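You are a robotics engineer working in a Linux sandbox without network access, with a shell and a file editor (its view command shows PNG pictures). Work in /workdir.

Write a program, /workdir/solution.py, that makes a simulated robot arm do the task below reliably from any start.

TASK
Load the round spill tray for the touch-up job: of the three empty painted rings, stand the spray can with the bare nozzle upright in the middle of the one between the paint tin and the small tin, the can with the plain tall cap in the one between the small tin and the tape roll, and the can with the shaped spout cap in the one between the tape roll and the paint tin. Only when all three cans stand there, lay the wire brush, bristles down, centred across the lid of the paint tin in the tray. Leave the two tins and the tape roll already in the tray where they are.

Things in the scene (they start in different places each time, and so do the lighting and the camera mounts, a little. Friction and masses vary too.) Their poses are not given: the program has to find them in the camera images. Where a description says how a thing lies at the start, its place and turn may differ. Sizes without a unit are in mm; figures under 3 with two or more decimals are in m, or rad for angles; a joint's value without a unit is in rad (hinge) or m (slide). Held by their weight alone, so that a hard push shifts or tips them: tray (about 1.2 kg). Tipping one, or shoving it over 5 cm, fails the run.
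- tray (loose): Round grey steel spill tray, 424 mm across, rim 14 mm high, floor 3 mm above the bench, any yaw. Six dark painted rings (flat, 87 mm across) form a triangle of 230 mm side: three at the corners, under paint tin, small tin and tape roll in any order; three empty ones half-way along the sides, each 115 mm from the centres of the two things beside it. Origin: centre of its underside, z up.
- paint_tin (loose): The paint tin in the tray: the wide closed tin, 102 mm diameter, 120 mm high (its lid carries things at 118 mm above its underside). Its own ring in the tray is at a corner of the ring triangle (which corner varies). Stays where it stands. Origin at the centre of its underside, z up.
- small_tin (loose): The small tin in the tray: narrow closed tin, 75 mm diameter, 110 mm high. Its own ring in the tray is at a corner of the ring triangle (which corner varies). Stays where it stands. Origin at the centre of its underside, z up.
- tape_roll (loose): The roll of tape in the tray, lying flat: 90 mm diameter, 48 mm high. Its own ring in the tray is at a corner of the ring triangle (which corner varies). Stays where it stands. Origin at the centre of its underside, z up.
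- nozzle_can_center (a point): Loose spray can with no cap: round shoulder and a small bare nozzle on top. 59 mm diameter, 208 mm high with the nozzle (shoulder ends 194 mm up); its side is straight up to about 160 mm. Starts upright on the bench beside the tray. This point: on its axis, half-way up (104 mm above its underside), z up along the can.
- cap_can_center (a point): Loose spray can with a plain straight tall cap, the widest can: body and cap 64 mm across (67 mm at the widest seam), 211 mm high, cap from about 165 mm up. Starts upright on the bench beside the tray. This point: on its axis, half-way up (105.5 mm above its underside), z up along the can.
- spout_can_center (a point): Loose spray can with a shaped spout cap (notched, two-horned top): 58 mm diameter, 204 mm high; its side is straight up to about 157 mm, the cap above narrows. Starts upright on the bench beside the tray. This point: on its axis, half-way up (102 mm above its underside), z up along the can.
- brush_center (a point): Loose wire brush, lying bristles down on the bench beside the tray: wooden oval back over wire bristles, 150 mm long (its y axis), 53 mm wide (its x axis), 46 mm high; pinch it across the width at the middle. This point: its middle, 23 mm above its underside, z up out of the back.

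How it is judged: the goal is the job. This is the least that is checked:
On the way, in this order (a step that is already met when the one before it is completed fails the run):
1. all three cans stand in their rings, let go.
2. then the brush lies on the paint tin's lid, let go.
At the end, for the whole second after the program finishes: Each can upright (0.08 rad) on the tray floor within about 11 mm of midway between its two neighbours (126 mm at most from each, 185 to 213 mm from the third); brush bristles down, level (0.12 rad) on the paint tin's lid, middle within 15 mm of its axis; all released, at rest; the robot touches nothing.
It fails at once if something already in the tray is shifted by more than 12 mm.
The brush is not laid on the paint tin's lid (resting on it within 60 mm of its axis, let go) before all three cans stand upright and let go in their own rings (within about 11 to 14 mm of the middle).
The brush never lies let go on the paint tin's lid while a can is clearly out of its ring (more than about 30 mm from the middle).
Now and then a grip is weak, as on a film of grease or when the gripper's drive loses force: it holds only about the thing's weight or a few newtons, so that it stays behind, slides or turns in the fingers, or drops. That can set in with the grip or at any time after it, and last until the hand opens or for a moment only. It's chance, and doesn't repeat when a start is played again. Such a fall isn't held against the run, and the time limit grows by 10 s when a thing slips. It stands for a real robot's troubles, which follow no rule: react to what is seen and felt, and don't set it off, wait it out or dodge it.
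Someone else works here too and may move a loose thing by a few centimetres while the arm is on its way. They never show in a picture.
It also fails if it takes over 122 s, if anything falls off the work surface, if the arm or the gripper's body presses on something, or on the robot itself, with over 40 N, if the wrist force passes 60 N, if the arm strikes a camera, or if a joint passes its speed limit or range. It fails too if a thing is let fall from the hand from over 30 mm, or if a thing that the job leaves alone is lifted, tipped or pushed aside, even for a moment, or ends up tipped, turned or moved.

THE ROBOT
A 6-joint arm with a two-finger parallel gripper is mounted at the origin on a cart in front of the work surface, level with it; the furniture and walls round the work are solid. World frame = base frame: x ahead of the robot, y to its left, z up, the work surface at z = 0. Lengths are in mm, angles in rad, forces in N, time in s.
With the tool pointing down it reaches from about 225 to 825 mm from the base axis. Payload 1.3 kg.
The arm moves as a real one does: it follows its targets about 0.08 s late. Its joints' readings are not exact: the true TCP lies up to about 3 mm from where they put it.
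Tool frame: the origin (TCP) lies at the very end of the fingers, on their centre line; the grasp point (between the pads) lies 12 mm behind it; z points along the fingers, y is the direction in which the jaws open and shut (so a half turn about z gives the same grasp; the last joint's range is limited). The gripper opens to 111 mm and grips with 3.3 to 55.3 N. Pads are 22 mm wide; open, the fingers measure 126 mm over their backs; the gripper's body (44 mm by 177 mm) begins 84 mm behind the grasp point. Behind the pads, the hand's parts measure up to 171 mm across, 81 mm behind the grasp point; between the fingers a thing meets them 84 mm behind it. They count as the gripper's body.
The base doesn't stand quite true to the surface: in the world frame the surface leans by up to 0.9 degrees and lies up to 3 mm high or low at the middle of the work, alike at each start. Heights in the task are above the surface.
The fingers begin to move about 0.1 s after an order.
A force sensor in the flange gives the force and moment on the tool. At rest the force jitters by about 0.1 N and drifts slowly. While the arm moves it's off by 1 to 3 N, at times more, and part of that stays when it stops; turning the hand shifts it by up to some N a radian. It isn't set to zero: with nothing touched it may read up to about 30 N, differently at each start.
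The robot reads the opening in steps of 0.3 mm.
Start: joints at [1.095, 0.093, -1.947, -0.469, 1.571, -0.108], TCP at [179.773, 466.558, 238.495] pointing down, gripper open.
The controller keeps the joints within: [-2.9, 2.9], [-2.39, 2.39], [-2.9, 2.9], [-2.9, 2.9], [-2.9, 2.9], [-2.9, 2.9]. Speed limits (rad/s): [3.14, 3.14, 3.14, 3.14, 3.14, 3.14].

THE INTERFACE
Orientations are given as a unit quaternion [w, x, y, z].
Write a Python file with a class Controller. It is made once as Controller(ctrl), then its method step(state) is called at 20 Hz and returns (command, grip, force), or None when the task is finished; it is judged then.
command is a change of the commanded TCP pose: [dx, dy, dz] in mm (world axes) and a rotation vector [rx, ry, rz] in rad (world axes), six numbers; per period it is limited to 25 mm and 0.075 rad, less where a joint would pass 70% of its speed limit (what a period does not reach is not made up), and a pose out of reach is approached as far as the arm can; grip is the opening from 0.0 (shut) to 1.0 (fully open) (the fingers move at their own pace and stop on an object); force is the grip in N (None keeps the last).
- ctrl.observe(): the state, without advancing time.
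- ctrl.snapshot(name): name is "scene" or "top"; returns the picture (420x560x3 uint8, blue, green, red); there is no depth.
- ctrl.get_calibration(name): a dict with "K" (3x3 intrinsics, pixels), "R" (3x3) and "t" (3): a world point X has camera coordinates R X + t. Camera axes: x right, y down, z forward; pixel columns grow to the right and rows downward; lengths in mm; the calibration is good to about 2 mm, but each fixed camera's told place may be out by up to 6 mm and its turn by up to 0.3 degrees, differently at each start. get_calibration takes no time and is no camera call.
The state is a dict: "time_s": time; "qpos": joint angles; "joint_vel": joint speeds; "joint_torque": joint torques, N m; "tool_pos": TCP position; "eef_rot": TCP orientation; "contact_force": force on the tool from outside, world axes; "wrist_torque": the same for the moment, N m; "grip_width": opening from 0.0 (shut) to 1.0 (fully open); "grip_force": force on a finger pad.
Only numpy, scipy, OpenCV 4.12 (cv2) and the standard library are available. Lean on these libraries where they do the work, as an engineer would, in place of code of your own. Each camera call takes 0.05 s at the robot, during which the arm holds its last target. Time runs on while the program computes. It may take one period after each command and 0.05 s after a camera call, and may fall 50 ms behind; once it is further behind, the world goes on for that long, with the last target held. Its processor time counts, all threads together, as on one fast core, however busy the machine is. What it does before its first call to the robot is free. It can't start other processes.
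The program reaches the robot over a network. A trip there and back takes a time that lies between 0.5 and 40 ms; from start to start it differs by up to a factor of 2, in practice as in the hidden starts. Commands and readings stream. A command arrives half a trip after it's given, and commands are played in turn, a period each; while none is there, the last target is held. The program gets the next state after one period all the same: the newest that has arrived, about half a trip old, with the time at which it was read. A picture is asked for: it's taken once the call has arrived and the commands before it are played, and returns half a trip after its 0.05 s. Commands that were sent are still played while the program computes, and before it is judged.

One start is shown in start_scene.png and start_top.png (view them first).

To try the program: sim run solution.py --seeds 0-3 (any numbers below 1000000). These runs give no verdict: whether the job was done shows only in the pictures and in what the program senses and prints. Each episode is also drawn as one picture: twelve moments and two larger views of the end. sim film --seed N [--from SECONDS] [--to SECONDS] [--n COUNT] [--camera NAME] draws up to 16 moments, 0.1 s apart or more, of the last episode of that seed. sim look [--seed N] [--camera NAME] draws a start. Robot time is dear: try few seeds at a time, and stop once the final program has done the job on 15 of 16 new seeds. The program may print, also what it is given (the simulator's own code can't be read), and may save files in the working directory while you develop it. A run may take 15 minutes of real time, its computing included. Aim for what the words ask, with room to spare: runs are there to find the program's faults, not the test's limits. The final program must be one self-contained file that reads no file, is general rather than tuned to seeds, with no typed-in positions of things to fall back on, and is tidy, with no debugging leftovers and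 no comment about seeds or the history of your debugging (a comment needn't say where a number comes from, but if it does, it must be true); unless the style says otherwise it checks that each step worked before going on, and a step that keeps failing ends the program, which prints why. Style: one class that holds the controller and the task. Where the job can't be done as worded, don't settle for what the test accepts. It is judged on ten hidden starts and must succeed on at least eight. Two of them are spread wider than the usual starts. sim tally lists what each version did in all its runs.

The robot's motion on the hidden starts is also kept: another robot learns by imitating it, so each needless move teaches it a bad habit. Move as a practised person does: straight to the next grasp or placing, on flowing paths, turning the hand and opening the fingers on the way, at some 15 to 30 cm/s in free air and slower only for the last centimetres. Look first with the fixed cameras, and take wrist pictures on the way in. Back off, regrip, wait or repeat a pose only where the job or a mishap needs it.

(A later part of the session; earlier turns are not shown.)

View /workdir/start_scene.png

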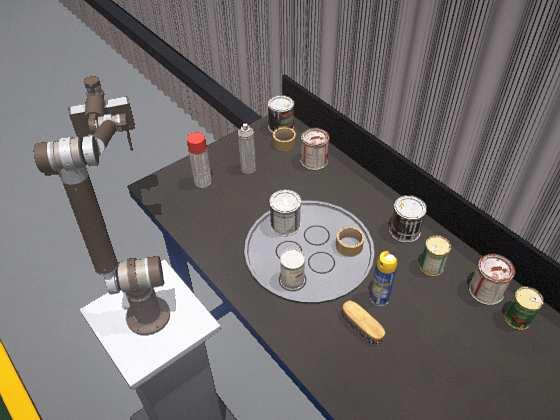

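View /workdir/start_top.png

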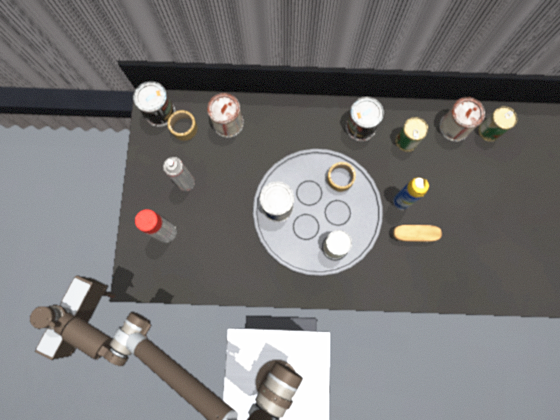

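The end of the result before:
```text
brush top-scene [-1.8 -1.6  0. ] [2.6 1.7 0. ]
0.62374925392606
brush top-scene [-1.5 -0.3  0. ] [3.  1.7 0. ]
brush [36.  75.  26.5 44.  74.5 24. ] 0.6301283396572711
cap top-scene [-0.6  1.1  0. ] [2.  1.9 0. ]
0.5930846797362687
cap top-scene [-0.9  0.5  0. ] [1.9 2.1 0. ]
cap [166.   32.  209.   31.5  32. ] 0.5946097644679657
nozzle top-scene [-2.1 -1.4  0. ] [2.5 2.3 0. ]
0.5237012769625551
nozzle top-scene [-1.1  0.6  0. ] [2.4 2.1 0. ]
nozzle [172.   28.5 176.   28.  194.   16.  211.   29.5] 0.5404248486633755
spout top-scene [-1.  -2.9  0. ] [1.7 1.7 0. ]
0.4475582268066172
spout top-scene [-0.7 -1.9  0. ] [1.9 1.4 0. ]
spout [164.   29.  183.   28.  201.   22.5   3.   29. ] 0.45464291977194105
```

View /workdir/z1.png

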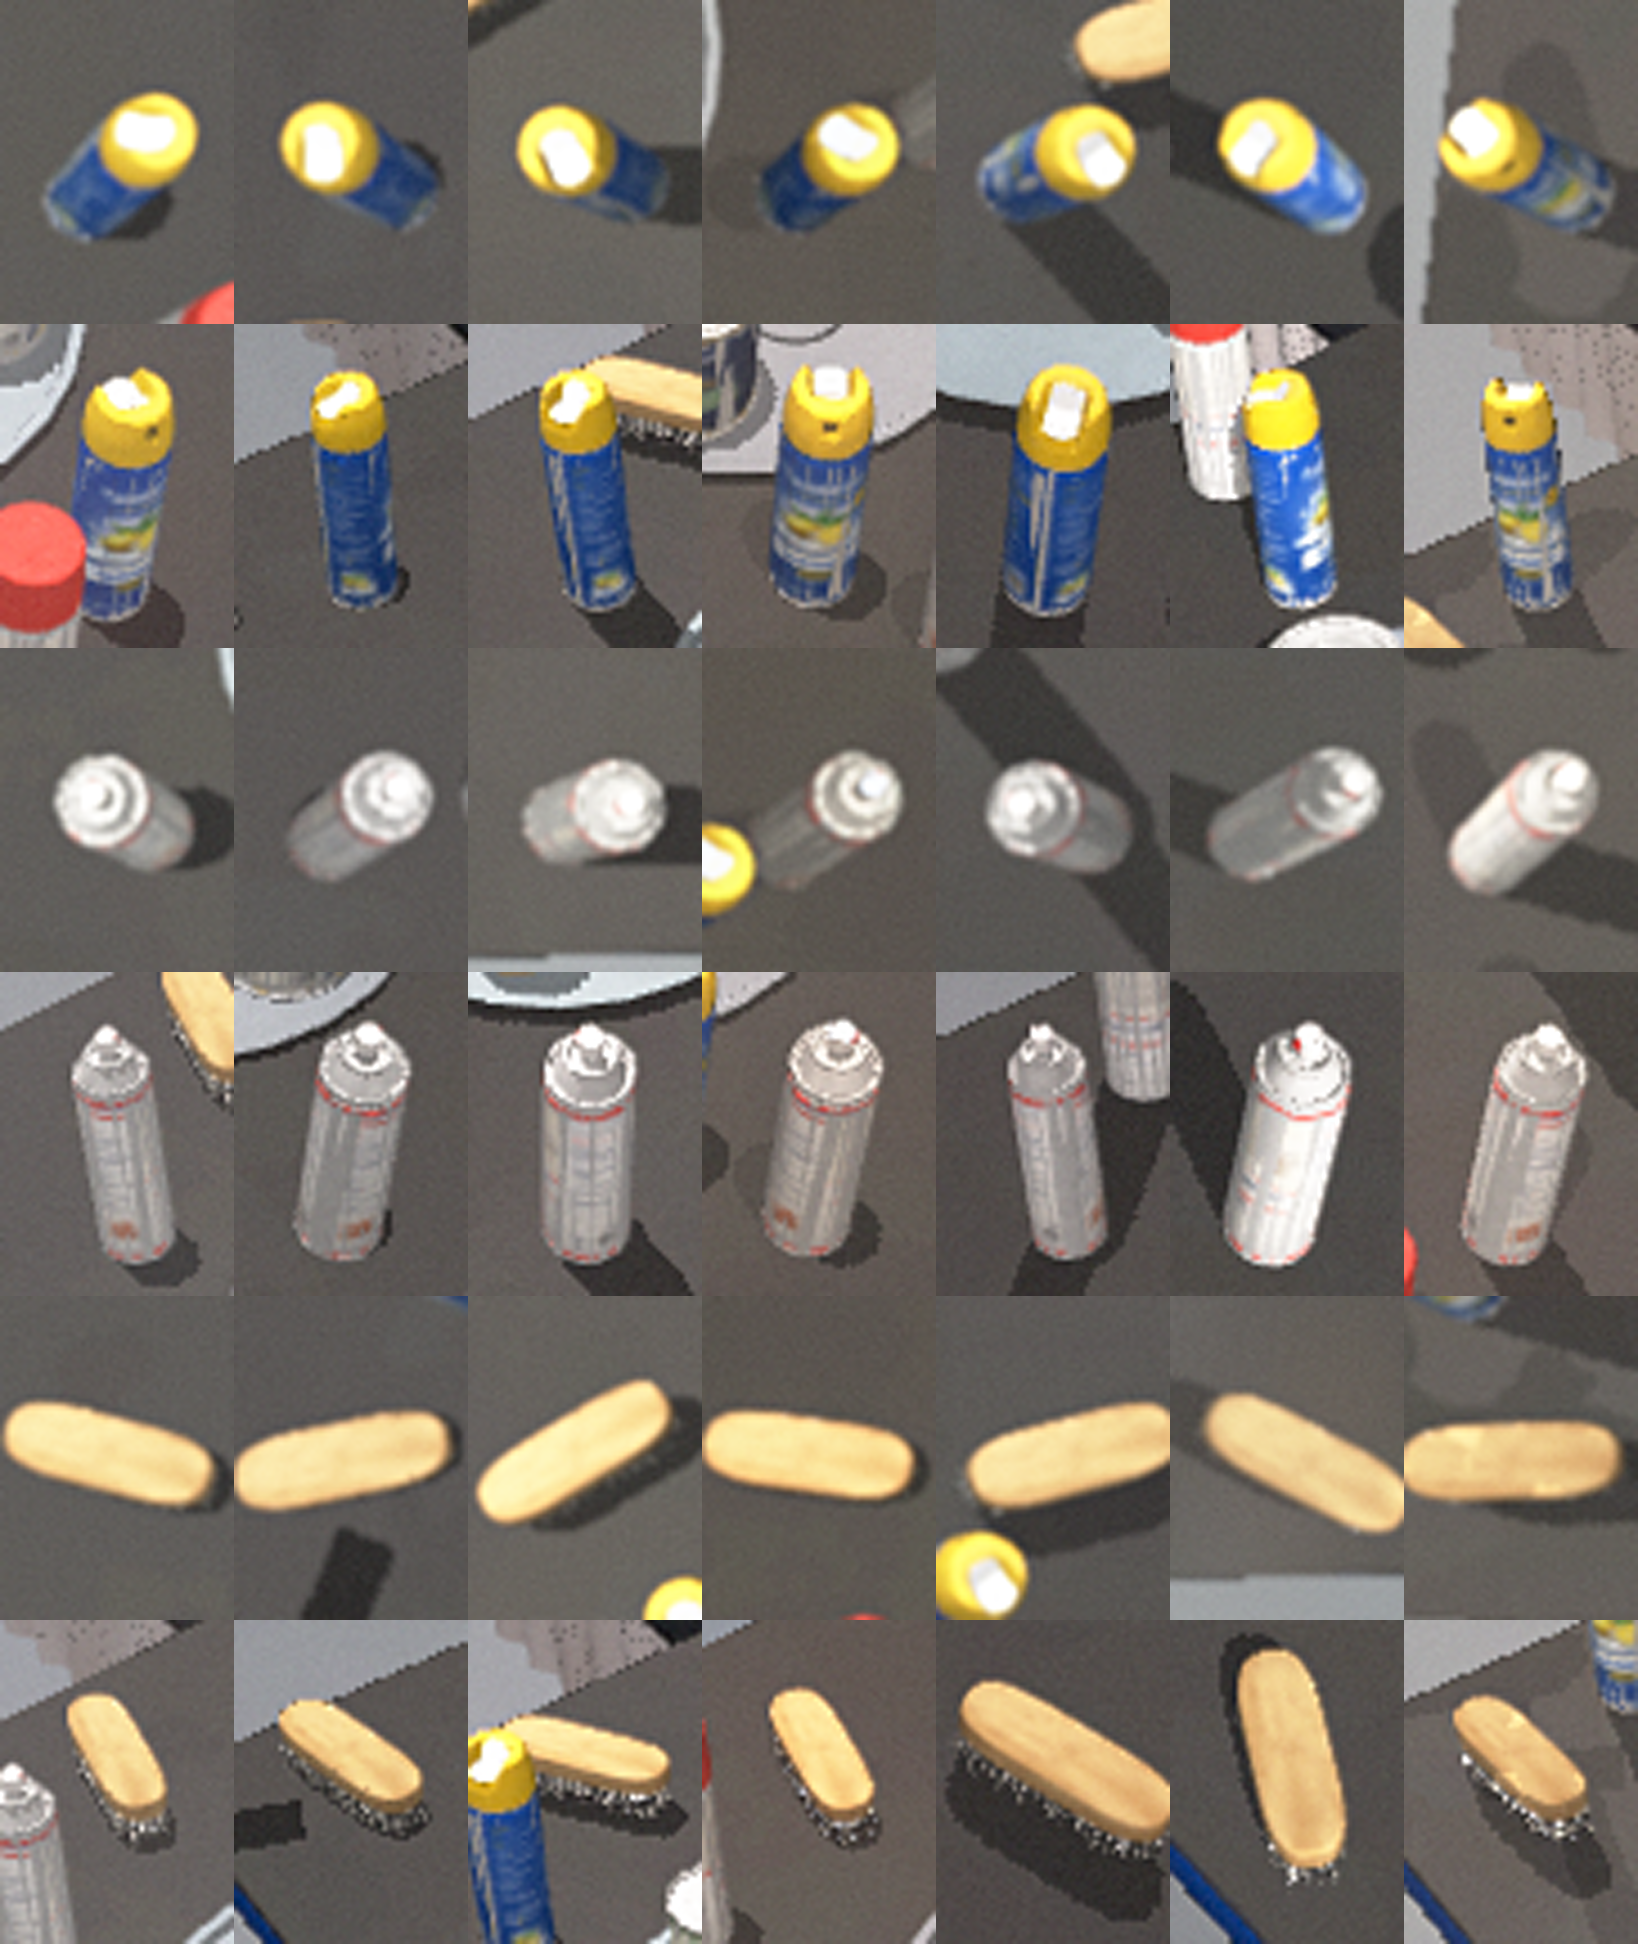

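```bash
cd /workdir; cp solution.py v1.py; python3 - <<'E'
s=open('solution.py').read()
def rep(a,b,cnt=1):
    global s
    assert a in s,a
    s=s.replace(a,b)
def cut(a,b,new):
    global s
    i=s.index(a); j=s.index(b,i) if b else len(s); s=s[:i]+new+s[j:]
rep('''def solid(''','''def wrapped(angle, period=2 * np.pi):
    return (angle + period / 2) % period - period / 2


def azimuth(point):
    return np.arctan2(point[1], point[0])


def compose(outer, inner):
    """Poses are (position, rotation)."""
    return outer[0] + outer[1].apply(inner[0]), outer[1] * inner[1]


def is_fallen(pose):
    return pose[1].apply([0, 0, 1])[2] < 0.5


def solid(''')
rep('''    x = rot.apply([1, 0, 0])
    return np.arctan2(x[1], x[0])''','''    return azimuth(rot.apply([1, 0, 0]))''')
rep('''FIXED = (''','''LOOSE = ("cap", "spout", "brush", "nozzle")     # the easiest to recognise first
FIXED = (''')
rep('''"tape": ("paint")''' if False else '''SIZE = {''','''# Radius (the brush: half its width) and height.
SIZE = {''')
rep('"brush": 20}','"brush": 23}')
cut('    "cap": [("red", solid','    "paint": [(','''    "cap": [("red", solid((166, 32), (210, 31.5))), ("edge", solid((0, 32), (210, 32)))],
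    "spout": [("yellow", solid((162, 29), (183, 28), (201, 22))),
              ("blue", solid((3, 29), (162, 29))),
              ("edge", solid((0, 29), (162, 29), (183, 28), (201, 22)))],
    "nozzle": [("bright", solid((170, 29), (176, 28), (194, 16), (209, 6))),
               ("edge", solid((0, 29.5), (174, 29), (194, 16), (209, 6)))],
    "brush": [("wood", np.vstack([oval(34, 75, 26.5), oval(44, 74, 24)]))],
''')
rep("# Each shape is a list of convex bodies, each with the cue that rises inwards over its outline.",
"# Each shape is a list of convex bodies, each with the cue that rises inwards over its outline\n# (\"edge\": any change of brightness or colour). The last body is the whole thing.")
cut('    "tray": [("bright", solid((14','CUES = {','''    "tray": [(cue, solid((TRAY_FLOOR, r), at=-corner / 2))
             for corner in CORNERS for cue, r in (("dark", 45), ("bright", 38.5))
             ] + [("bright", solid((14, 212), n=72))],
}
''')
cut("# Colours met up","# ---------------------------------------------------------------- pictures",'''# Colours met up a standing can's axis, as (cue, height): they say where to try its outline.
COLOURS = {
    "cap": [("red", 175), ("red", 205), ("white", 60)],
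    "spout": [("yellow", 165), ("yellow", 185), ("blue", 60)],
    "nozzle": [("white", 30), ("white", 90), ("white", 150), ("white", 190)],
}
GOOD_MATCH, FAIR_MATCH = 0.23, 0.17             # a fair match counts where the thing is expected
RING_TOLERANCE, RING_LIMIT, LID_TOLERANCE = 8, 11, 11

# ---------------------------------------------------------------- the robot

START = np.array([179.773, 466.558, 238.495]), down(1.203)
SHOULDER, LINKS, SIDE_OFFSET, TOOL_LENGTH = 206.05, (410.6, 337.3, 158.2), 53.7, 223.85
PLATE_CENTRE = np.array([0, 0, -185.0])
PLATE = PLATE_CENTRE + box((-20.5, 20.5), (-83, 83), (0,))
FULL_OPENING, RELEASE_GAP, PAD_DEPTH = 111.0, 30, 12
GRIP_FORCE, TWIST_PROOF_FORCE = 28.0, 50.0
BUMP_FORCE, TOUCH_FORCE = 11.0, 2.5
PERIOD, TRAVEL_SPEED, LIFT_SPEED, LOOK_SPEED, TURN_SPEED = 0.05, 250, 195, 60, 1.1
SET_DOWN_HEIGHT = 24
MAX_TRIES = 6


def tool_pose(state):
    return np.array(state["tool_pos"]), Rotation.from_quat(state["eef_rot"], scalar_first=True)


def joint_angles(pose):
    """The elbow-up joint angles for a TCP pose; None if it isn't well within the arm's range."""
    upper, fore, wrist = LINKS
    axis = pose[1].apply([0, 0, 1])
    head = pose[0] - TOOL_LENGTH * axis
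    base = azimuth(head) - np.arcsin(min(SIDE_OFFSET / apart(head, (0, 0)), 1))
    head, axis = turn(-base).apply([head, axis])
    roll, pitch = np.arcsin(np.clip(axis[1], -1, 1)), np.arctan2(-axis[2], axis[0]) % (2 * np.pi)
    out, up = head[0] - wrist * np.sin(pitch), head[2] - wrist * np.cos(pitch) - SHOULDER
    cos_elbow = (out ** 2 + up ** 2 - upper ** 2 - fore ** 2) / (2 * upper * fore)
    if not -0.93 < cos_elbow < 0.92 or abs(roll) > 1.05 or out < 60:
        return None
    elbow = np.arccos(cos_elbow)
    shoulder = np.arctan2(out, up) - np.arctan2(fore * np.sin(elbow), upper + fore * cos_elbow)
    flange = Rotation.from_euler("ZYZ", [base, pitch, roll]) * Rotation.from_rotvec([0, np.pi / 2, 0])
    spin = wrapped(heading(flange.inv() * pose[1]) - np.pi)
    q = np.array([base, shoulder, -elbow, pitch - shoulder - elbow, roll + np.pi / 2, spin])
    return q if abs(q[3]) < 2.1 and abs(spin) < 2.7 else None


def arm_rods(q, pose):
    """The arm from the shoulder to the flange as rods (end, end, radius)."""
    out, left = turn(q[0]).apply([[1, 0, 0], [0, 1, 0]])
    joints = [np.array([0, 0, SHOULDER])]
    for length, pitch in zip(LINKS, np.cumsum([q[1], -q[2], q[3]])):
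        joints.append(joints[-1] + length * (np.sin(pitch) * out + [0, 0, np.cos(pitch)]))
    shoulder, elbow, wrist, head = joints
    rods = [(a + i * left, b + j * left, r) for a, i, b, j, r in (
        (shoulder, -80, shoulder, 85, 55), (shoulder, 70, elbow, 70, 36), (elbow, -20, elbow, 120, 48),
        (elbow, 7, wrist, 7, 25), (wrist, -38, wrist, 70, 30), (wrist, 54, head, 54, 31))]
    return rods + [(*(pose[0] + pose[1].apply([[0, 0, -185], [0, 0, -278]])), 27)]


def robot_bodies(state):
    """Convex bodies round the arm's links and round the hand."""
    pos, rot = tool_pose(state)
    jaw = state["grip_width"] * FULL_OPENING / 2
    hand = [box((-24, 24), (-90, 90), (-93, -186))]
    hand += [box((-13, 13), (side * jaw, side * (jaw + 9)), (0, -96)) for side in (1, -1)]
    return [rod(*link) for link in arm_rods(state["qpos"], (pos, rot))], [pos + rot.apply(b) for b in hand]


def stroke(periods, ramp=8):
    """Shares of a move per period: the speed of a move of this many periods, with soft ends."""
    shares = np.convolve(np.ones(max(int(np.ceil(periods)), 1)), np.hanning(ramp + 2)[1:-1])
    return shares / shares.sum()


''')
rep('''# ---------------------------------------------------------------- clearance''','''def bars(view, half_width, half_length, count):
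    """Places and headings at which two parallel edges lie on the bench this far apart."""
    plans = [plan_view(view, cue_image(view, cue), 33) for cue in ("bright", "warm")]
    gradients = np.array([np.gradient(cv2.GaussianBlur(plan, (3, 3), 0.8)) for plan in plans])
    yaws = np.arange(0, np.pi, np.pi / 20)
    responses = []
    for yaw in yaws:
        axes = turn(yaw).as_matrix()[:2, :2].T
        along, across = np.linalg.norm(np.einsum("ij,cjxy->icxy", axes, gradients), axis=1)
        edges = ((across - along) / (across + along + 10)).astype(np.float32)
        offsets = np.einsum("ij,jxy->ixy", axes, MAP_CELL * np.mgrid[-26:27, -26:27])
        kernels = [(np.abs(offsets[0]) < half_length) & (np.abs(offsets[1] - side * half_width) < 5)
                   for side in (1, -1)]
        responses.append(np.minimum(*(cv2.filter2D(edges, -1, k / k.sum()) for k in kernels)))
    best = np.argmax(responses, axis=0)
    return [(xy, yaws[best[tuple(((xy - MAP_ORIGIN) / MAP_CELL).astype(int))]])
            for xy in peaks(np.max(responses, axis=0), count)]


# ---------------------------------------------------------------- clearance''')
cut("def hand_discs","def gaps",'''def hand_discs(opening):
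    return [(0, y, 30, 75) for y in (-66, -33, 0, 33, 66)] + [
        (0, side * (opening / 2 + 4), 13, 0) for side in (1, -1)]


def load_discs(name):
    radius, hang = SIZE[name][0], GRASP_HEIGHT[name]
    xs = (-48, -24, 0, 24, 48) if name == "brush" else (0,)
    return hand_discs(2 * radius + RELEASE_GAP) + [(x, 0, radius + 1, -hang) for x in xs]


EMPTY_HAND = hand_discs(FULL_OPENING) + [(0, 0, FULL_OPENING / 2, 0)]


''')
rep('''class Controller:''','''def pose_is_clear(pose, opening, obstacles, load):
    """Whether the whole arm, at any tilt of the tool, and its load (x, y, z, radius) have room."""
    q = joint_angles(pose)
    if q is None:
        return False
    balls = np.vstack([np.c_[box((0,), (-66, -33, 0, 33, 66), (-120, -160)), np.full(10, 30)],
                       np.c_[box((0,), (-opening / 2, opening / 2), (-8, -35, -65)), np.full(6, 9)], *load])
    balls[:, :3] = pose[0] + pose[1].apply(balls[:, :3])
    balls = np.vstack([balls] + [np.c_[np.linspace(a, b, 8), np.full(8, r + 8)]
                                 for a, b, r in arm_rods(q, pose)[3:]])
    level = np.linalg.norm(balls[:, None, :2] - obstacles[:, :2], axis=2) - obstacles[:, 2]
    above = balls[:, 2:3] - obstacles[:, 3]
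    room = np.hypot(level.clip(0), above.clip(0)) - balls[:, 3:]
    return room.min() > 0 and (balls[:, 2] - balls[:, 3]).min() > on_bench(pose[0])[2]


def line_is_clear(start, end, opening, obstacles, load=()):
    twist = (end[1] * start[1].inv()).as_rotvec()
    count = int(max(np.linalg.norm(end[0] - start[0]) / 40, np.linalg.norm(twist) / 0.2)) + 2
    return all(pose_is_clear((start[0] + s * (end[0] - start[0]), Rotation.from_rotvec(s * twist) * start[1]),
                             opening, obstacles, load) for s in np.linspace(1, 0, count)[:-1])


class Controller:''')
cut("class Controller:",None,'''class Controller:
    """The task runs as a generator that yields once per control period."""

    def __init__(self, ctrl):
        self.ctrl = ctrl
        self.state = ctrl.observe()
        self.told = {name: ctrl.get_calibration(name) for name in ("top", "scene")}
        self.marks = {name: [] for name in self.told}
        self.cameras = {name: corrected_camera(told, []) for name, told in self.told.items()}
        self.views = []                     # the last look
        self.poses = {}                     # name -> (middle of the underside, rotation)
        self.seen_in = {}                   # name -> sights of it since it last moved
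        self.lost = set()                   # things that are not where they should be
        self.corner = {}                    # name -> corner of the ring triangle
        self.clutter = np.zeros((0, 4))     # unknown things, as obstacles
        self.bench_spots = []               # places known to be on the bench
        self.pos, self.rot = START          # the commanded TCP pose
        self.queue = np.zeros((0, 6))       # its planned changes, a row per period
        self.opening, self.force = FULL_OPENING, GRIP_FORCE
        self.forces = deque(maxlen=12)
        self.held = None                    # the thing in the hand
        self.task = self.run()

    def step(self, state):
        self.state = state
        self.forces.append(np.array(state["contact_force"]))
        try:
            next(self.task)
        except StopIteration:
            self.note("Done. Off the middle: " + ", ".join(f"{n} {self.miss(n):.1f} mm" for n in LOOSE))
            return None
        except RuntimeError as reason:
            self.note(f"Stopped: {reason}.")
            return None
        command = self.queue[:1].sum(0)
        self.queue = self.queue[1:]
        self.pos = self.pos + command[:3]
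        self.rot = Rotation.from_rotvec(command[3:]) * self.rot
        return command, self.opening / FULL_OPENING, self.force

    def note(self, text):
        print(f"{self.state['time_s']:5.1f} s: {text}")

    # ------------------------------------------------------------ the job

    def run(self):
        self.look()
        self.calibrate()
        self.find_tray()
        self.lost = {name for name in LOOSE if not self.find(name)}
        yield from self.search()
        self.map_bench()
        tries = Counter()
        while name := self.next_thing():
            tries[name] += 1
            if tries[name] > MAX_TRIES:
                raise RuntimeError(f"the {name} is not in place after {MAX_TRIES} tries")
            homeward = name != "brush" or not self.cans_to_do()
            if is_fallen(self.poses[name]):
                yield from self.stand_up(name)
            elif (yield from self.pick(name, homeward)):
                yield from self.carry(name, homeward)
                if name == "brush" and self.brush_is_laid() and not self.lost:
                    yield from self.withdraw()
            yield from self.search()

    def home(self, name):
        """Where the middle of a thing's underside belongs."""
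        if name == "brush":
            return on_bench(self.poses["paint"][0], TRAY_FLOOR + LID_HEIGHT)
        pos, rot = self.poses["tray"]
        middle = np.mean([CORNERS[self.corner[other]] for other in BETWEEN[name]], axis=0)
        return on_bench(pos + rot.apply(middle), TRAY_FLOOR)

    def miss(self, name):
        return apart(self.poses[name][0], self.home(name))

    def brush_is_laid(self):
        return "brush" in self.poses and np.linalg.norm(self.poses["brush"][0] - self.home("brush")) < 60

    def cans_to_do(self):
        """Once the brush is in hand or laid, only a can that is plainly off is loaded again."""
        limit = RING_LIMIT if "brush" not in self.poses or self.brush_is_laid() else RING_TOLERANCE
        return [name for name in CANS
                if name in self.lost or is_fallen(self.poses[name]) or self.miss(name) > limit]

    def next_thing(self):
        cans = self.cans_to_do()
        if not cans:
            return None if self.brush_is_laid() and self.miss("brush") < LID_TOLERANCE else "brush"
        if self.brush_is_laid():
            return "brush"
        fallen = [name for name in cans if is_fallen(self.poses[name])]
        return (fallen or min(itertools.permutations(cans), key=self.effort))[0]

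    def effort(self, order):
        """The length of the moves that load the cans in this order."""
        poses, here, total = dict(self.poses), self.pos, 0
        for name in order:
            start, goal = poses.pop(name)[0], self.home(name)
            hang = [0, 0, GRASP_HEIGHT[name]]
            total += apart(here, start)
            total += route(start + hang, goal + hang, (0, 0), load_discs(name)[-1:], self.obstacles(poses))[0]
            poses[name], here = (goal, turn(0)), goal
        return total + apart(here, poses["brush"][0])

    def withdraw(self):
        """Lift the hand off the brush and check the whole tray."""
        self.add_move([0, 0, 70], LIFT_SPEED)
        yield from self.follow()
        self.look()
        for name in LOOSE:
            self.track(name)

    # ------------------------------------------------------------ picking

    def grasp_for(self, name):
        pos, rot = self.poses[name]
        point = pos + [0, 0, GRASP_HEIGHT[name]]
        along = heading(rot) if name == "brush" else None
        return point, self.choose_yaw(point, hand_discs(FULL_OPENING), name, along)

    def way_to(self, name):
        """From the hand's aim to the grasp on a thing: the shift, and the twist if it needs one."""
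        pos, rot = self.aim()
        thing, attitude = self.poses[name]
        twist = wrapped(heading(attitude) - heading(rot), np.pi) if name == "brush" else 0
        return np.r_[thing + [0, 0, GRASP_HEIGHT[name]] - pos, 0, 0, twist]

    def pick(self, name, homeward):
        """Take hold of a thing; False if that has to be planned again."""
        if np.linalg.norm(self.way_to(name)[:3]) > 35 and not (yield from self.reach(name)):
            return False
        for _ in range(3):
            self.look()
            self.calibrate()
            self.track(name)
            if name == "brush" and homeward:
                self.lost.update(can for can in CANS if not self.seen_in[can])
                if self.cans_to_do():
                    return False
            way = self.way_to(name)
            sideways = abs(self.rot.inv().apply(way[:3])[1]) + SIZE[name][0]
            if self.lost or sideways > FULL_OPENING / 2 or np.linalg.norm(way[:2]) > 50:
                self.add_move([0, 0, 40], LIFT_SPEED)
                return False
            if np.linalg.norm(way[:3]) < 6.5 and abs(way[5]) < 0.12:
                return (yield from self.close(name, GRIP_FORCE))
            self.opening = FULL_OPENING
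            self.add_move(way, LIFT_SPEED / 2)
            if (yield from self.follow()):
                return False
        return False

    def reach(self, name):
        """Bring the open fingers round a thing, looking again from just above it."""
        point, yaw = self.grasp_for(name)
        hover = SIZE[name][1] - GRASP_HEIGHT[name] + 18
        self.plan_travel(point + [0, 0, hover], yaw, EMPTY_HAND)
        if (yield from self.follow(leave=max(len(self.queue) - 6, 0))):
            return False
        self.opening = FULL_OPENING
        if (yield from self.follow(leave=self.slow_periods())):
            return False
        self.look()
        self.track(name)
        if name in self.lost:
            return False
        way = self.way_to(name)
        far = np.linalg.norm(way[:2]) + 60 * abs(way[5]) > 12
        if far:
            self.note(f"the {name} has moved")
            point, yaw = self.grasp_for(name)
            self.plan_travel(point + [0, 0, hover], yaw, EMPTY_HAND)
        else:
            self.add_move(way * [1, 1, 0, 0, 0, 1], TRAVEL_SPEED)
        self.add_move(self.way_to(name) * [0, 0, 1, 0, 0, 0], LIFT_SPEED, max(len(self.queue) - 4, 0) * far)
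        others = ["tray"] + [other for other in LOOSE if other != name]
        return not (yield from self.follow(track=others))

    def close(self, name, force):
        """Close the fingers; True once they press on something as wide as the thing."""
        self.opening, self.force = 0, force
        width = FULL_OPENING
        for period in range(24):
            yield
            before, width = width, self.state["grip_width"] * FULL_OPENING
            if period > 3 and before - width < 2.5 and self.state["grip_force"] > 0.2:
                break
        if not -8 < width - 2 * SIZE[name][0] < 5:
            self.note(f"the fingers closed to {width:.0f} mm on the {name}")
            self.opening = FULL_OPENING
            self.lost.add(name)
            yield from self.wait(6)
            return False
        pos, rot = tool_pose(self.state)
        if np.linalg.norm(pos - self.pos) > 6:
            self.pos = pos
        origin, attitude = self.poses.pop(name)
        self.held = {"name": name, "origin": origin, "width": width,
                     "pose": (rot.inv().apply(origin - pos) * [1, 0, 1], rot.inv() * attitude)}
        return True

    # ------------------------------------------------------------ carrying

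    def carry(self, name, homeward):
        """Carry the held thing to its place, or to the bench; set it down early if it slips."""
        spot = self.home(name) if homeward else self.free_spots(name, self.pos)[0]
        # Straight up until the fingers are past its top: a thing that stays behind stays standing.
        self.plan_delivery(spot, SIZE[name][1] - GRASP_HEIGHT[name] - 5)
        final = len(self.set_down_stroke())
        trouble = yield from self.follow(leave=final)
        checks = []
        if trouble == "slip":
            self.note(f"the {name} slips in the fingers")
            refuge = self.free_spots(name, self.pos)[0]
            if apart(self.pos, refuge) + 30 < apart(self.pos, spot):
                self.brake()
                spot, homeward = refuge, False
                self.plan_delivery(spot)
            trouble = yield from self.follow(leave=final, slipping=True)
        elif homeward and not trouble:
            self.look()
            self.track("tray")
            if name == "brush":
                self.track("paint", 12)
                checks = CANS
            shift, spot = self.home(name) - spot, self.home(name)
            self.add_move(shift, LIFT_SPEED)
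        for _ in range(3):
            trouble = trouble or (yield from self.lower(spot, checks))
            if trouble == "drop":
                self.note(f"the {name} was dropped")
                self.lost.add(name)
            elif trouble and not self.rests_at(name, spot) or homeward and name == "brush" and self.cans_to_do():
                self.note(f"the {name} can't be set down here")
                spot, homeward, checks = self.free_spots(name, self.pos, fresh=True)[0], False, []
                self.plan_delivery(spot, 40)
                trouble = yield from self.follow(leave=final, slipping=True)
                continue
            return (yield from self.release(spot))
        raise RuntimeError(f"the {name} can't be set down")

    def plan_delivery(self, spot, straight_up=0):
        name = self.held["name"]
        yaw = self.choose_yaw(spot + [0, 0, GRASP_HEIGHT[name]], load_discs(name), name)
        over = spot - down(yaw).apply(self.held["pose"][0]) + [0, 0, SET_DOWN_HEIGHT]
        self.plan_travel(over, yaw, load_discs(name), straight_up)
        self.add_stroke(self.set_down_stroke(), [0, 0, -1], max(len(self.queue) - 4, 0))

    @staticmethod
    def set_down_stroke(beyond=5):
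        """Millimetres per period for the last stretch: slow, then creeping past the surface."""
        creep = np.ones(3 + beyond)
        slow = np.convolve(np.r_[np.full(6, (SET_DOWN_HEIGHT - 3) / 6), creep], stroke(1, 4))
        return slow[:-1]

    def lower(self, spot, track=(), unsure=2):
        """Run the last stretch until the load touches; "bump" if that is well above the surface."""
        track = list(track)
        while len(self.queue):
            yield
            height = compose(tool_pose(self.state), self.held["pose"])[0][2] - spot[2]
            push = self.push()[2]
            if push > 0.65 * BUMP_FORCE and height > unsure + 6:
                self.halt()
                return "bump"
            if height < -unsure or push > TOUCH_FORCE and height < unsure + 2:
                break
            if track:
                self.track(track.pop())
        self.halt()
        for name in track:
            self.track(name)
        return None

    def rests_at(self, name, spot):
        """Whether the held thing is seen on the surface at this spot, though it touched early."""
        yield_pose = spot, self.rot * self.held["pose"][1]
        self.look()
        return apart(self.pos, spot) < 15 and match(
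            self.sights(name), SHAPES[name], yield_pose, (8, 8, 0, 0))[1] > FAIR_MATCH

    def release(self, spot):
        name = self.held["name"]
        self.poses[name], self.seen_in[name] = (spot, self.rot * self.held["pose"][1]), []
        self.opening, self.held = 2 * SIZE[name][0] + RELEASE_GAP, None
        yield
        self.look()
        self.calibrate()
        for _ in range(30):
            if self.state["grip_width"] * FULL_OPENING > 2 * SIZE[name][0] + 5:
                return
            yield
        raise RuntimeError("the fingers don't open")

    def free_spots(self, name, near, room=20, fresh=False):
        """Places on the bench with room for a thing, the nearest first."""
        spots = np.array(self.bench_spots)
        half_length = 75 if name == "brush" else SIZE[name][0]
        others = self.obstacles({other: pose for other, pose in self.poses.items() if other != name})
        gap = gaps(spots, np.zeros(len(spots)), [(0, 0, half_length, 0)], others)[0].min((1, 2))
        choices = [(apart(spot, near) + 20 * max(room - g, 0), spot) for spot, g in zip(spots, gap)]
        if self.held and not fresh and apart(self.held["origin"], self.poses["tray"][0]) > SIZE["tray"][0]:
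            choices.append((apart(self.held["origin"], near) - 20, self.held["origin"]))
        return [spot for _, spot in sorted(choices, key=lambda choice: choice[0])]

    # ------------------------------------------------------------ after a fall

    def search(self):
        """Find the lost things again, moving the arm aside if they can't be seen from here."""
        if not self.lost:
            return
        self.note("looking for: " + ", ".join(sorted(self.lost)))
        self.opening = FULL_OPENING
        yield from self.go((np.r_[self.aim()[0][:2], max(self.pos[2], 255)], self.aim()[1]))
        swings = [0, 0.7, -0.7, 1.4] if self.pos[1] < 0 else [0, -0.7, 0.7, -1.4]
        first = azimuth(self.pos)
        for swing in swings:
            if swing:
                aside = turn(np.clip(first - swing, -1.2, 1.2)).apply([430, 0, 270])
                self.plan_travel(aside, azimuth(aside), EMPTY_HAND)
                yield from self.follow()
            for _ in range(8):
                yield from self.wait(5)
                before = dict(self.poses)
                self.look()
                for name in ["tray"] + [name for name in LOOSE if name not in self.lost]:
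                    self.track(name)
                guesses = {name: self.poses.pop(name, None) for name in LOOSE if name in self.lost}
                self.lost = {name for name, guess in guesses.items() if not self.find(name, guess, True)}
                if self.lost:
                    break
                if all(name in before and apart(before[name][0], self.poses[name][0]) < 6 for name in LOOSE):
                    return
        raise RuntimeError("not found at rest in a pose fit to pick: " + ", ".join(sorted(self.lost or LOOSE)))

    def stand_up(self, name):
        """Pinch a fallen can round its middle, turn it upright in the air and stand it on the bench."""
        self.note(f"standing the fallen {name} can up")
        self.opening = 2 * SIZE[name][0] + RELEASE_GAP
        raised, over, grasp, above, stand, spot = self.plan_stand_up(name)
        before = self.poses[name][0]
        for pose in (raised, over):
            yield from self.go(pose)
        self.look()
        self.track(name)
        if (not self.lost and apart(before, self.poses[name][0]) < 8 and not (yield from self.go(grasp))
                and (yield from self.close(name, TWIST_PROOF_FORCE))):
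            for pose in (over, above, (stand[0] + [0, 0, SET_DOWN_HEIGHT + 6], stand[1])):
                if trouble := (yield from self.go(pose)):
                    break
            else:
                self.add_stroke(self.set_down_stroke(20), [0, 0, -1])
                trouble = yield from self.lower(spot, unsure=10)
            self.held["pose"] = np.zeros(3), self.rot.inv()
            yield from self.release(spot)
            if trouble:
                self.lost.add(name)
        yield from self.go((np.r_[self.pos[:2], over[0][2]], self.rot))
        yield from self.go((self.pos, self.levelled(self.rot)))

    @staticmethod
    def levelled(rot):
        return Rotation.align_vectors([[0, 0, -1]], [rot.apply([0, 0, 1])])[0] * rot

    def plan_stand_up(self, name):
        """The first clear way to do it: the more the hand leans to pick, the less it leans after."""
        radius, height = SIZE[name]
        pos, rot = self.poses[name]
        axis = rot.apply([0, 0, 1])
        middle = pos + axis * height / 2
        obstacles = self.obstacles({other: pose for other, pose in self.poses.items() if other != name})
        jaws = np.cross([0, 0, 1], axis)
        righting = Rotation.from_rotvec(-np.pi / 2 * jaws)
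        spots = [spot for spot in self.free_spots(name, middle, 60)[:400:10] if 360 < apart(spot, (0, 0)) < 720]
        yaws = sorted(np.arange(-6, 6) * np.pi / 6, key=abs)

        def clear(poses, load=()):
            return all(line_is_clear(a, b, self.opening, obstacles, load) for a, b in itertools.pairwise(poses))

        for lean, flip, level in itertools.product((0.75, 0.4, 0), (0, np.pi), (250, 370)):
            tool = Rotation.from_rotvec(lean * jaws) * down(azimuth(axis) + flip)
            grasp = middle + tool.apply([0, 0, PAD_DEPTH]), tool
            raised, over = (np.r_[self.pos[:2], level], self.rot), (np.r_[grasp[0][:2], level], tool)
            load = [np.r_[tool.inv().apply(middle + s * axis - grasp[0]), radius] for s in (-90, -45, 0, 45, 90)]
            if not (clear([raised, over, grasp]) and clear([over, (over[0], self.levelled(tool))])):
                continue
            for spot, yaw in itertools.product(spots, yaws):
                upright = turn(yaw) * righting * tool
                stand = spot + [0, 0, height / 2] + upright.apply([0, 0, PAD_DEPTH]), upright
                above = np.r_[stand[0][:2], level], upright
                if (clear([above, stand]) and clear([over, above], load)
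                        and clear([above, (above[0], self.levelled(upright))])):
                    return raised, over, grasp, above, stand, spot
        raise RuntimeError(f"there is no room to stand the fallen {name} can up")

    # ------------------------------------------------------------ motion

    def add_stroke(self, shares, change, delay=0):
        """Lay a stroke over the planned motion, starting this many periods from now."""
        if np.any(change):
            end = delay + len(shares)
            self.queue = np.pad(self.queue, ((0, max(end - len(self.queue), 0)), (0, 0)))
            self.queue[delay:end, :len(change)] += np.outer(shares, change)

    def add_move(self, change, speed, delay=0):
        change = np.r_[change, 0, 0, 0][:6]
        seconds = max(np.linalg.norm(change[:3]) / speed, np.linalg.norm(change[3:]) / TURN_SPEED)
        self.add_stroke(stroke(seconds / PERIOD), change, delay)

    def aim(self):
        """The commanded pose at the end of the planned motion."""
        change = self.queue.sum(0)
        return self.pos + change[:3], Rotation.from_rotvec(change[3:]) * self.rot

    def slow_periods(self):
        """How many of the plan's last periods are so slow that a picture doesn't jolt the arm."""
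        fast = np.linalg.norm(self.queue[::-1, :3], axis=1) > LOOK_SPEED * PERIOD
        return int(np.argmax(np.r_[fast, True]))

    def push(self):
        """How far the force on the tool has risen over its recent level."""
        return self.forces[-1] - np.median(self.forces, axis=0)

    def brake(self):
        self.queue = np.outer([0.7, 0.4, 0.15], self.queue[:1].sum(0))

    def halt(self):
        """Drop the plan and take back what the arm has not yet followed downwards."""
        self.queue = self.queue[:0]
        self.add_stroke(np.ones(1), [0, 0, np.clip(self.state["tool_pos"][2] - self.pos[2], 0, 20)])

    def wait(self, periods):
        for _ in range(periods):
            yield

    def follow(self, leave=0, track=(), slipping=False):
        """Run the plan but for its last periods, tracking things in the last look meanwhile.

        Returns what went wrong, if anything: "bump", "drop" or (with the plan kept) "slip"."""
        track = list(track)
        while len(self.queue) > leave or track:
            yield
            if np.linalg.norm(self.push()) > BUMP_FORCE:
                self.note("the hand bumped into something")
                self.halt()
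                yield from self.wait(6)
                return "bump"
            if self.held:
                width = self.state["grip_width"] * FULL_OPENING
                if width < self.held["width"] - 12:
                    self.brake()
                    return "drop"
                weak = self.state["grip_force"] < 0.7 * self.force
                if not slipping and (weak or abs(width - self.held["width"]) > 3):
                    return "slip"
            if track:
                self.track(track.pop(0))
        return None

    def go(self, pose):
        """Move in a straight line to a pose of any tilt."""
        pos, rot = self.aim()
        change = np.r_[pose[0] - pos, (pose[1] * rot.inv()).as_rotvec()]
        if np.linalg.norm(change * [1, 1, 1, 100, 100, 100]) > 1:
            seconds = max(np.linalg.norm(change[:3]) / LIFT_SPEED, np.linalg.norm(change[3:]) / (0.7 * TURN_SPEED))
            self.add_stroke(stroke(seconds / PERIOD), change)
        return (yield from self.follow(slipping=True))

    def plan_travel(self, goal, yaw, discs, straight_up=0):
        """Plan lift, traverse and descent to the goal, overlapping as far as the obstacles allow."""
        start, rot = self.aim()
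        start_yaw = heading(rot)
        twist = wrapped(yaw - start_yaw)
        _, bow, need = route(start, goal, (start_yaw, start_yaw + twist), discs, self.obstacles(self.poses))
        need[:4] = np.maximum(need[:4], start[2] + straight_up)
        top = max(need.max() + 10, goal[2], start[2]) if need.max() > start[2] else max(goal[2], start[2])
        length = np.hypot(apart(start, goal), 2.5 * np.linalg.norm(bow))
        swept = length + 90 * abs(twist)
        across = stroke(max(length / TRAVEL_SPEED, abs(twist) / TURN_SPEED) / PERIOD, 10 if swept > 8 else 3)
        s = np.cumsum(across)
        need = np.interp(s, np.linspace(0, 1, len(need)), need)
        need[(s * swept < 4) | ((1 - s) * swept < 4)] = -np.inf
        up, fall = (stroke((top - z) / LIFT_SPEED / PERIOD) for z in (start[2], goal[2]))
        # A lift still under way counts only as far as it has come.
        rising = self.pos[2] + np.cumsum(np.pad(self.queue[:, 2], (0, len(up))))
        rising += (top - start[2]) * np.cumsum(np.pad(up, (0, len(self.queue))))
        falling = top + (goal[2] - top) * np.cumsum(fall)
        ticks = np.arange(len(s))
        risen = np.searchsorted(np.minimum.accumulate(rising[::-1])[::-1], need - 0.01)
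        wait = max(int((risen - ticks).max()), 0)
        descent = wait + int((ticks + 1 - np.searchsorted(-falling, -need))[need > goal[2]].max(initial=0))
        descent = max(descent, (len(up) - 4) * (top > start[2]), wait + len(s) - len(fall) + 1)
        self.add_stroke(up, [0, 0, top - start[2]])
        self.add_stroke(across, np.r_[goal[:2] - start[:2], 0, 0, 0, twist], wait)
        self.add_stroke(np.diff(4 * s * (1 - s), prepend=0), bow, wait)
        self.add_stroke(fall, [0, 0, goal[2] - top], descent)

    def choose_yaw(self, point, discs, name, along=None):
        """A heading for the hand at a point: clear of other things, and little turning to get there."""
        pos, rot = self.aim()
        now = heading(rot)
        if along is None:
            twists = np.arange(-19, 20) * np.pi / 20
        else:
            twists = (along - now) % np.pi - np.array([0, np.pi])
        others = {other: pose for other, pose in self.poses.items() if other not in (name, "tray")}
        gap, height = gaps(np.tile(point[:2], (len(twists), 1)), now + twists, discs, self.obstacles(others))
        room = np.where(height > point[2] + 4, gap, np.inf).min((1, 2))
        last_joint = np.abs(wrapped(azimuth(pos) - now) + azimuth(point) - azimuth(pos) - twists)
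        cost = np.abs(twists) + 0.15 * np.maximum(22 - room, 0) + 50 * np.maximum(last_joint - 2.5, 0)
        if along is None:
            cost += 1.5 * np.maximum(last_joint - 1.3, 0)
        return now + twists[cost.argmin()]

    def obstacles(self, poses):
        rows = [self.clutter]
        for name, (pos, rot) in poses.items():
            radius, height = SIZE[name]
            if is_fallen((pos, rot)):
                centres, height = box((0,), (0,), np.linspace(20, height - 20, 6)), radius
            else:
                centres = box((-48, -24, 0, 24, 48) if name == "brush" else (0,), (0,), (0,))
            rows += [np.r_[centre[:2], radius, pos[2] + height] for centre in pos + rot.apply(centres)]
        return np.vstack(rows)

    # ------------------------------------------------------------ seeing

    def look(self):
        """Take both pictures. Each shows the arm as it is when the picture is asked for."""
        self.views = [{"name": name, "camera": camera, "state": self.ctrl.observe(),
                       "picture": self.ctrl.snapshot(name)} for name, camera in self.cameras.items()]
        for view in self.views:
            view["channels"] = cv2.split(view["picture"].astype(np.float32))
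            view["links"], view["hand"] = robot_bodies(view["state"])

    def calibrate(self):
        """Correct the cameras, for earlier views too, by where they see the slow or resting hand."""
        for view in self.views:
            name, camera = view["name"], view["camera"]
            pos, rot = tool_pose(view["state"])
            reach = 8 if self.marks[name] else 24
            (found, _), score, seen = match([(view, depth_image(camera, view["links"]))], [("bright", PLATE)],
                                            (pos, rot), (reach, reach, 0, 0))
            if score > 0.45 and seen > 0.25:
                centre = rot.apply(PLATE_CENTRE)
                self.marks[name].append((pos + centre, project(camera, found + centre)))
                camera[:] = corrected_camera(self.told[name], self.marks[name])

    def bodies(self, view, skip=()):
        """The robot and the known things, as convex bodies."""
        poses = dict(self.poses)
        if self.held:
            poses[self.held["name"]] = compose(tool_pose(view["state"]), self.held["pose"])
        return view["links"] + view["hand"] + [
            pos + rot.apply(SHAPES[name][-1][1]) for name, (pos, rot) in poses.items() if name not in skip]

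    def sights(self, name):
        return [(view, depth_image(view["camera"], self.bodies(view, (name, "tray")))) for view in self.views]

    def surface(self, xy):
        return on_bench(xy, TRAY_FLOOR * (apart(xy, self.poses["tray"][0]) < SIZE["tray"][0]))

    def track(self, name, reach=64):
        """Update a thing's pose from the last look. One that is plainly not there is marked lost."""
        sights, shape, old = self.sights(name), SHAPES[name], self.poses[name]
        long = name == "brush" or is_fallen(old)
        swing = 0.06 if long or name == "tray" else 0
        pose, score, seen = match(sights, shape, old, (4, 4, 0, swing))
        there = score > FAIR_MATCH
        if score < 0.45 or apart(pose[0], old[0]) > 5:
            for yaw in (-0.3, -0.15, 0, 0.15, 0.3) if long else (0,):
                guess = match(sights, shape, (old[0], turn(yaw) * old[1]), (reach, reach, 0, 0))[0]
                other = match(sights, shape, guess, (4, 4, 0, 3 * swing)) if swing else match(
                    sights, shape, guess, (0, 0, 0, 0))
                if other[1] > max(GOOD_MATCH, score + 0.02) and other[2] > 0.12:
                    (pose, score, seen), there = other, True
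        if not there and seen > 0.4 and name in LOOSE:
            self.lost.add(name)
        if not there or seen < 0.12:
            return
        earlier = self.seen_in.get(name, [])
        if apart(pose[0], old[0]) > 9 or (pose[1] * old[1].inv()).magnitude() > 0.1:
            earlier = []
        self.seen_in[name] = earlier[:2] + earlier[2:][-2:] + sights
        if earlier:
            pose = match(self.seen_in[name], shape, pose, (1.9, 1.9, 0, swing / 2))[0]
        self.poses[name] = pose
        if name == "tray" and not earlier:
            for other, k in self.corner.items():
                self.poses[other] = compose(pose, (CORNERS[k] + [0, 0, TRAY_FLOOR], turn(0)))

    def find_tray(self):
        """The tray by its rim, its turn by the empty rings, then what stands at each corner."""
        top, sights, shape = self.views[0], self.sights("tray"), SHAPES["tray"]
        plan = plan_view(top, cue_image(top, "bright"), 10)
        centre = on_bench(peaks(ring_mean(plan, 175, 205) - ring_mean(plan, 218, 240), 1)[0])
        pose = match(sights, shape[-1:], (centre, turn(0)), (16, 16, 0, 0))[0]
        moves = lattice((0, 0, 0, np.pi / 3), (1, 1, 1, 0.04))
        yaw = moves[agreement(sights, shape[:-1], pose, moves)[0].argmax(), 3]
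        (pos, rot), score, _ = match(sights, shape, (pose[0], turn(yaw)), (4, 4, 0, 0.06))
        self.poses["tray"], self.seen_in["tray"] = (pos, rot), sights
        corners = [(on_bench(corner, TRAY_FLOOR), turn(0)) for corner in pos + rot.apply(CORNERS)]
        fit = {(name, k): match(sights, SHAPES[name], corners[k], (4, 4, 0, 0))[1]
               for name in FIXED for k in range(3)}
        order = max(itertools.permutations(range(3)), key=lambda o: sum(fit[key] for key in zip(FIXED, o)))
        for name, k in zip(FIXED, order):
            self.corner[name], self.poses[name] = k, corners[k]
            score = min(score, fit[name, k])
        if score < FAIR_MATCH:
            raise RuntimeError("the tray with the two tins and the tape roll was not found")

    def find(self, name, guess=None, may_lie=False):
        """Search the whole bench for a can or the brush."""
        sights, shape = self.sights(name), SHAPES[name]
        radius, height = SIZE[name]
        tries = [(guess, (32, 32, 0, 0.18 * (name == "brush")))] if guess else []
        if name == "brush":
            tries += [((self.surface(xy), turn(yaw)), (24, 24, 0, 0.06))
                      for xy, yaw in bars(self.views[0], radius, 55, 10)]
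        else:
            plan = sum(plan_view(view, np.minimum(cue_image(view, cue), 50), z)
                       for view in self.views for cue, z in COLOURS[name])
            tries += [((self.surface(xy), turn(0)), (20, 20, 0, 0))
                      for xy in peaks(ring_mean(plan, 0, 24), 24 if name == "nozzle" else 6)]
        if may_lie and name != "brush":
            for (xy, yaw), flip in itertools.product(bars(self.views[0], radius + 1, 80, 14), (0, np.pi)):
                rot = turn(yaw + flip) * Rotation.from_rotvec([0, np.pi / 2, 0])
                tries.append(((self.surface(xy) + [0, 0, radius] - rot.apply([0, 0, height / 2]), rot),
                              (36, 36, 0, 0.06)))
        others = self.obstacles({other: pose for other, pose in self.poses.items() if other != "tray"})
        others = others[len(self.clutter):]
        best, best_score = None, GOOD_MATCH
        for start, span in tries:
            pose, score, seen = match(sights, shape, start, span)
            middle = compose(pose, ([0, 0, height / 2], turn(0)))[0]
            inside = (np.linalg.norm(others[:, :2] - middle[:2], axis=1) < others[:, 2]) & (others[:, 3] > middle[2])
            if score > best_score and seen > 0.3 and not inside.any():
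                best, best_score = pose, score
        if best:
            span = (12, 12, 0, 0.12) if name == "brush" or is_fallen(best) else (4, 4, 0, 0)
            self.poses[name], self.seen_in[name] = match(sights, shape, best, span)[0], sights
        return best is not None

    def map_bench(self):
        """Whatever else stands out from the bench is taken to be as tall as a tin, and the ground
        between the known things to be bench."""
        top = self.views[0]
        level = cv2.morphologyEx(top["picture"].max(2), cv2.MORPH_TOPHAT, np.ones((45, 45), np.uint8))
        unknown = cv2.erode(depth_image(top["camera"], self.bodies(top)), np.ones((9, 9), np.uint8)) > 1e4
        plan = plan_view(top, ((level > 80) & unknown).astype(np.float32), 110)
        xy = MAP_ORIGIN + 6 * MAP_CELL * np.argwhere(cv2.blur(plan, (6, 6))[::6, ::6] > 0.25)
        xy = xy[np.linalg.norm(xy, axis=1) < 900]
        self.clutter = np.c_[xy, np.full(len(xy), 16), np.full(len(xy), CLUTTER_HEIGHT)]
        known = [self.poses[name][0] for name in LOOSE] + [self.poses["tray"][0] + solid((0, 200))]
        hull = cv2.convexHull(np.vstack(known)[:, :2].astype(np.float32))
        self.bench_spots = [on_bench(xy) for xy in lattice((800, 800), (20, 20))
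                            if cv2.pointPolygonTest(hull, tuple(map(float, xy)), True) > -10]
''')
s=s.replace("yield_pose","standing")
open('solution.py','w').write(s)
E
python3 t4.py; python3 - <<'E'
import sys; sys.path.insert(0,'/workdir')
from lib import *
import solution as S
log,pics,cal=pickle.load(open('/workdir/d/probe.pkl','rb'))
for l in (log[0],log[200],log[-1]): print(S.joint_angles(S.tool_pose(l[0]))-l[0]['qpos'])
print(S.Controller.set_down_stroke().round(1),S.Controller.set_down_stroke().sum())
import glob
for f in glob.glob('/workdir/d/r_*'):
  L=load(f.split('_')[-1][:-4]); H=[(r[1]['grip_force'],r[1]['grip_width']*111,r[4]) for r in L if r[0]=='st' and r[4]]
  print([(n,round(min(h[0] for h in H if h[2]==n),1),round(np.ptp([h[1] for h in H if h[2]==n]),1)) for n in S.LOOSE])
E
```

```text
0.58 64 {'tray': 0, 'paint': 2, 'small': 4, 'tape': 1, 'cap': 1, 'spout': 0, 'brush': 1, 'nozzle': 1} cap
0.58 66 {'tray': 1, 'paint': 0, 'small': 4, 'tape': 2, 'cap': 0, 'spout': 1, 'brush': 1, 'nozzle': 2} nozzle
0.44 54 {'tray': 0, 'paint': 1, 'small': 5, 'tape': 1, 'cap': 0, 'spout': 1, 'brush': 1, 'nozzle': 1} spout
0.46 81 {'tray': 1, 'paint': 1, 'small': 4, 'tape': 2, 'cap': 0, 'spout': 0, 'brush': 1, 'nozzle': 2} spout
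0.47 57 {'tray': 0, 'paint': 5, 'small': 5, 'tape': 2, 'cap': 0, 'spout': 1, 'brush': 1, 'nozzle': 1} cap
0.46 56 {'tray': 0, 'paint': 1, 'small': 6, 'tape': 3, 'cap': 0, 'spout': 1, 'brush': 1, 'nozzle': 2} spout
0.52 46 {'tray': 1, 'paint': 1, 'small': 6, 'tape': 1, 'cap': 0, 'spout': 0, 'brush': 0, 'nozzle': 2} spout
0.51 46 {'tray': 2, 'paint': 1, 'small': 4, 'tape': 0, 'cap': 1, 'spout': 1, 'brush': 0, 'nozzle': 2} nozzle
0.52 73 {'tray': 0, 'paint': 0, 'small': 1, 'tape': 1, 'cap': 0, 'spout': 1, 'brush': 1, 'nozzle': 2} spout
0.48 60 {'tray': 0, 'paint': 2, 'small': 3, 'tape': 3, 'cap': 1, 'spout': 1, 'brush': 2, 'nozzle': 0} cap
0.41 52 {'tray': 1, 'paint': 0, 'small': 4, 'tape': 1, 'cap': 1, 'spout': 0, 'brush': 1, 'nozzle': 1} cap
0.41 50 {'tray': 0, 'paint': 2, 'small': 6, 'tape': 2, 'cap': 1, 'spout': 2, 'brush': 0, 'nozzle': 1} spout
0.43 67 {'tray': 1, 'paint': 0, 'small': 2, 'tape': 2, 'cap': 0, 'spout': 0, 'brush': 1, 'nozzle': 1} nozzle
0.42 49 {'tray': 1, 'paint': 1, 'small': 5, 'tape': 1, 'cap': 0, 'spout': 1, 'brush': 1, 'nozzle': 771} nozzle
0.5 66 {'tray': 0, 'paint': 1, 'small': 2, 'tape': 2, 'cap': 1, 'spout': 4, 'brush': 0, 'nozzle': 1} cap
0.52 46 {'tray': 0, 'paint': 1, 'small': 6, 'tape': 2, 'cap': 0, 'spout': 1, 'brush': 1, 'nozzle': 1} spout
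0.52 45 {'tray': 0, 'paint': 3, 'small': 7, 'tape': 2, 'cap': 0, 'spout': 1, 'brush': 1, 'nozzle': 2} nozzle
0.69 69 {'tray': 1, 'paint': 0, 'small': 4, 'tape': 2, 'cap': 1, 'spout': 0, 'brush': 0, 'nozzle': 1} spout
0.72 38 {'tray': 1, 'paint': 0, 'small': 4, 'tape': 3, 'cap': 1, 'spout': 0, 'brush': 1, 'nozzle': 1} cap
0.72 78 {'tray': 0, 'paint': 1, 'small': 1, 'tape': 2, 'cap': 0, 'spout': 1, 'brush': 1, 'nozzle': 1} cap
0.64 42 {'tray': 0, 'paint': 1, 'small': 5, 'tape': 0, 'cap': 0, 'spout': 1, 'brush': 1, 'nozzle': 1} spout
0.54 59 {'tray': 2, 'paint': 0, 'small': 4, 'tape': 1, 'cap': 0, 'spout': 0, 'brush': 1, 'nozzle': 0} cap
0.48 54 {'tray': 1, 'paint': 2, 'small': 4, 'tape': 1, 'cap': 0, 'spout': 0, 'brush': 1, 'nozzle': 1} nozzle
0.52 82 {'tray': 0, 'paint': 0, 'small': 1, 'tape': 0, 'cap': 1, 'spout': 1, 'brush': 1, 'nozzle': 1} spout
[ 2.22044605e-16  3.87965880e-05 -1.95036138e-05 -5.83002017e-05
 -2.22044605e-16  1.94289029e-16]
[ 0.00000000e+00  3.58555922e-05 -2.11256109e-05 -5.69812031e-05
 -2.22044605e-16  3.33066907e-16]
[-1.66533454e-16  5.42337953e-05 -2.61013159e-05 -8.03351112e-05
 -2.22044605e-16 -5.55111512e-16]
[0.5 1.8 3.  3.5 3.5 3.5 3.2 2.2 1.3 1.  1.  1.  1.  1.  0.9 0.5] 28.86180339887499
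[('cap', 24.0, np.float64(0.0)), ('spout', 24.0, np.float64(0.0)), ('brush', 23.9, np.float64(0.0)), ('nozzle', 24.0, np.float64(0.0))]
[('cap', 20.0, np.float64(0.0)), ('spout', 20.0, np.float64(0.0)), ('brush', 19.9, np.float64(0.0)), ('nozzle', 7.8, np.float64(3.2))]
[('cap', 20.0, np.float64(0.0)), ('spout', 20.0, np.float64(0.0)), ('brush', 19.9, np.float64(0.3)), ('nozzle', 20.0, np.float64(0.0))]
[('cap', 24.0, np.float64(0.0)), ('spout', 24.0, np.float64(0.0)), ('brush', 23.9, np.float64(0.0)), ('nozzle', 24.0, np.float64(0.0))]
[('cap', 20.0, np.float64(0.0)), ('spout', 20.0, np.float64(0.0)), ('brush', 19.9, np.float64(0.0)), ('nozzle', 20.0, np.float64(0.0))]
[('cap', 20.0, np.float64(0.0)), ('spout', 20.0, np.float64(0.0)), ('brush', 19.9, np.float64(0.0)), ('nozzle', 20.0, np.float64(0.3))]
[('cap', 20.0, np.float64(0.0)), ('spout', 20.0, np.float64(0.0)), ('brush', 19.9, np.float64(0.0)), ('nozzle', 20.0, np.float64(0.0))]
[('cap', 20.0, np.float64(0.0)), ('spout', 0.0, np.float64(56.0)), ('brush', 19.9, np.float64(0.0)), ('nozzle', 20.0, np.float64(0.0))]
```

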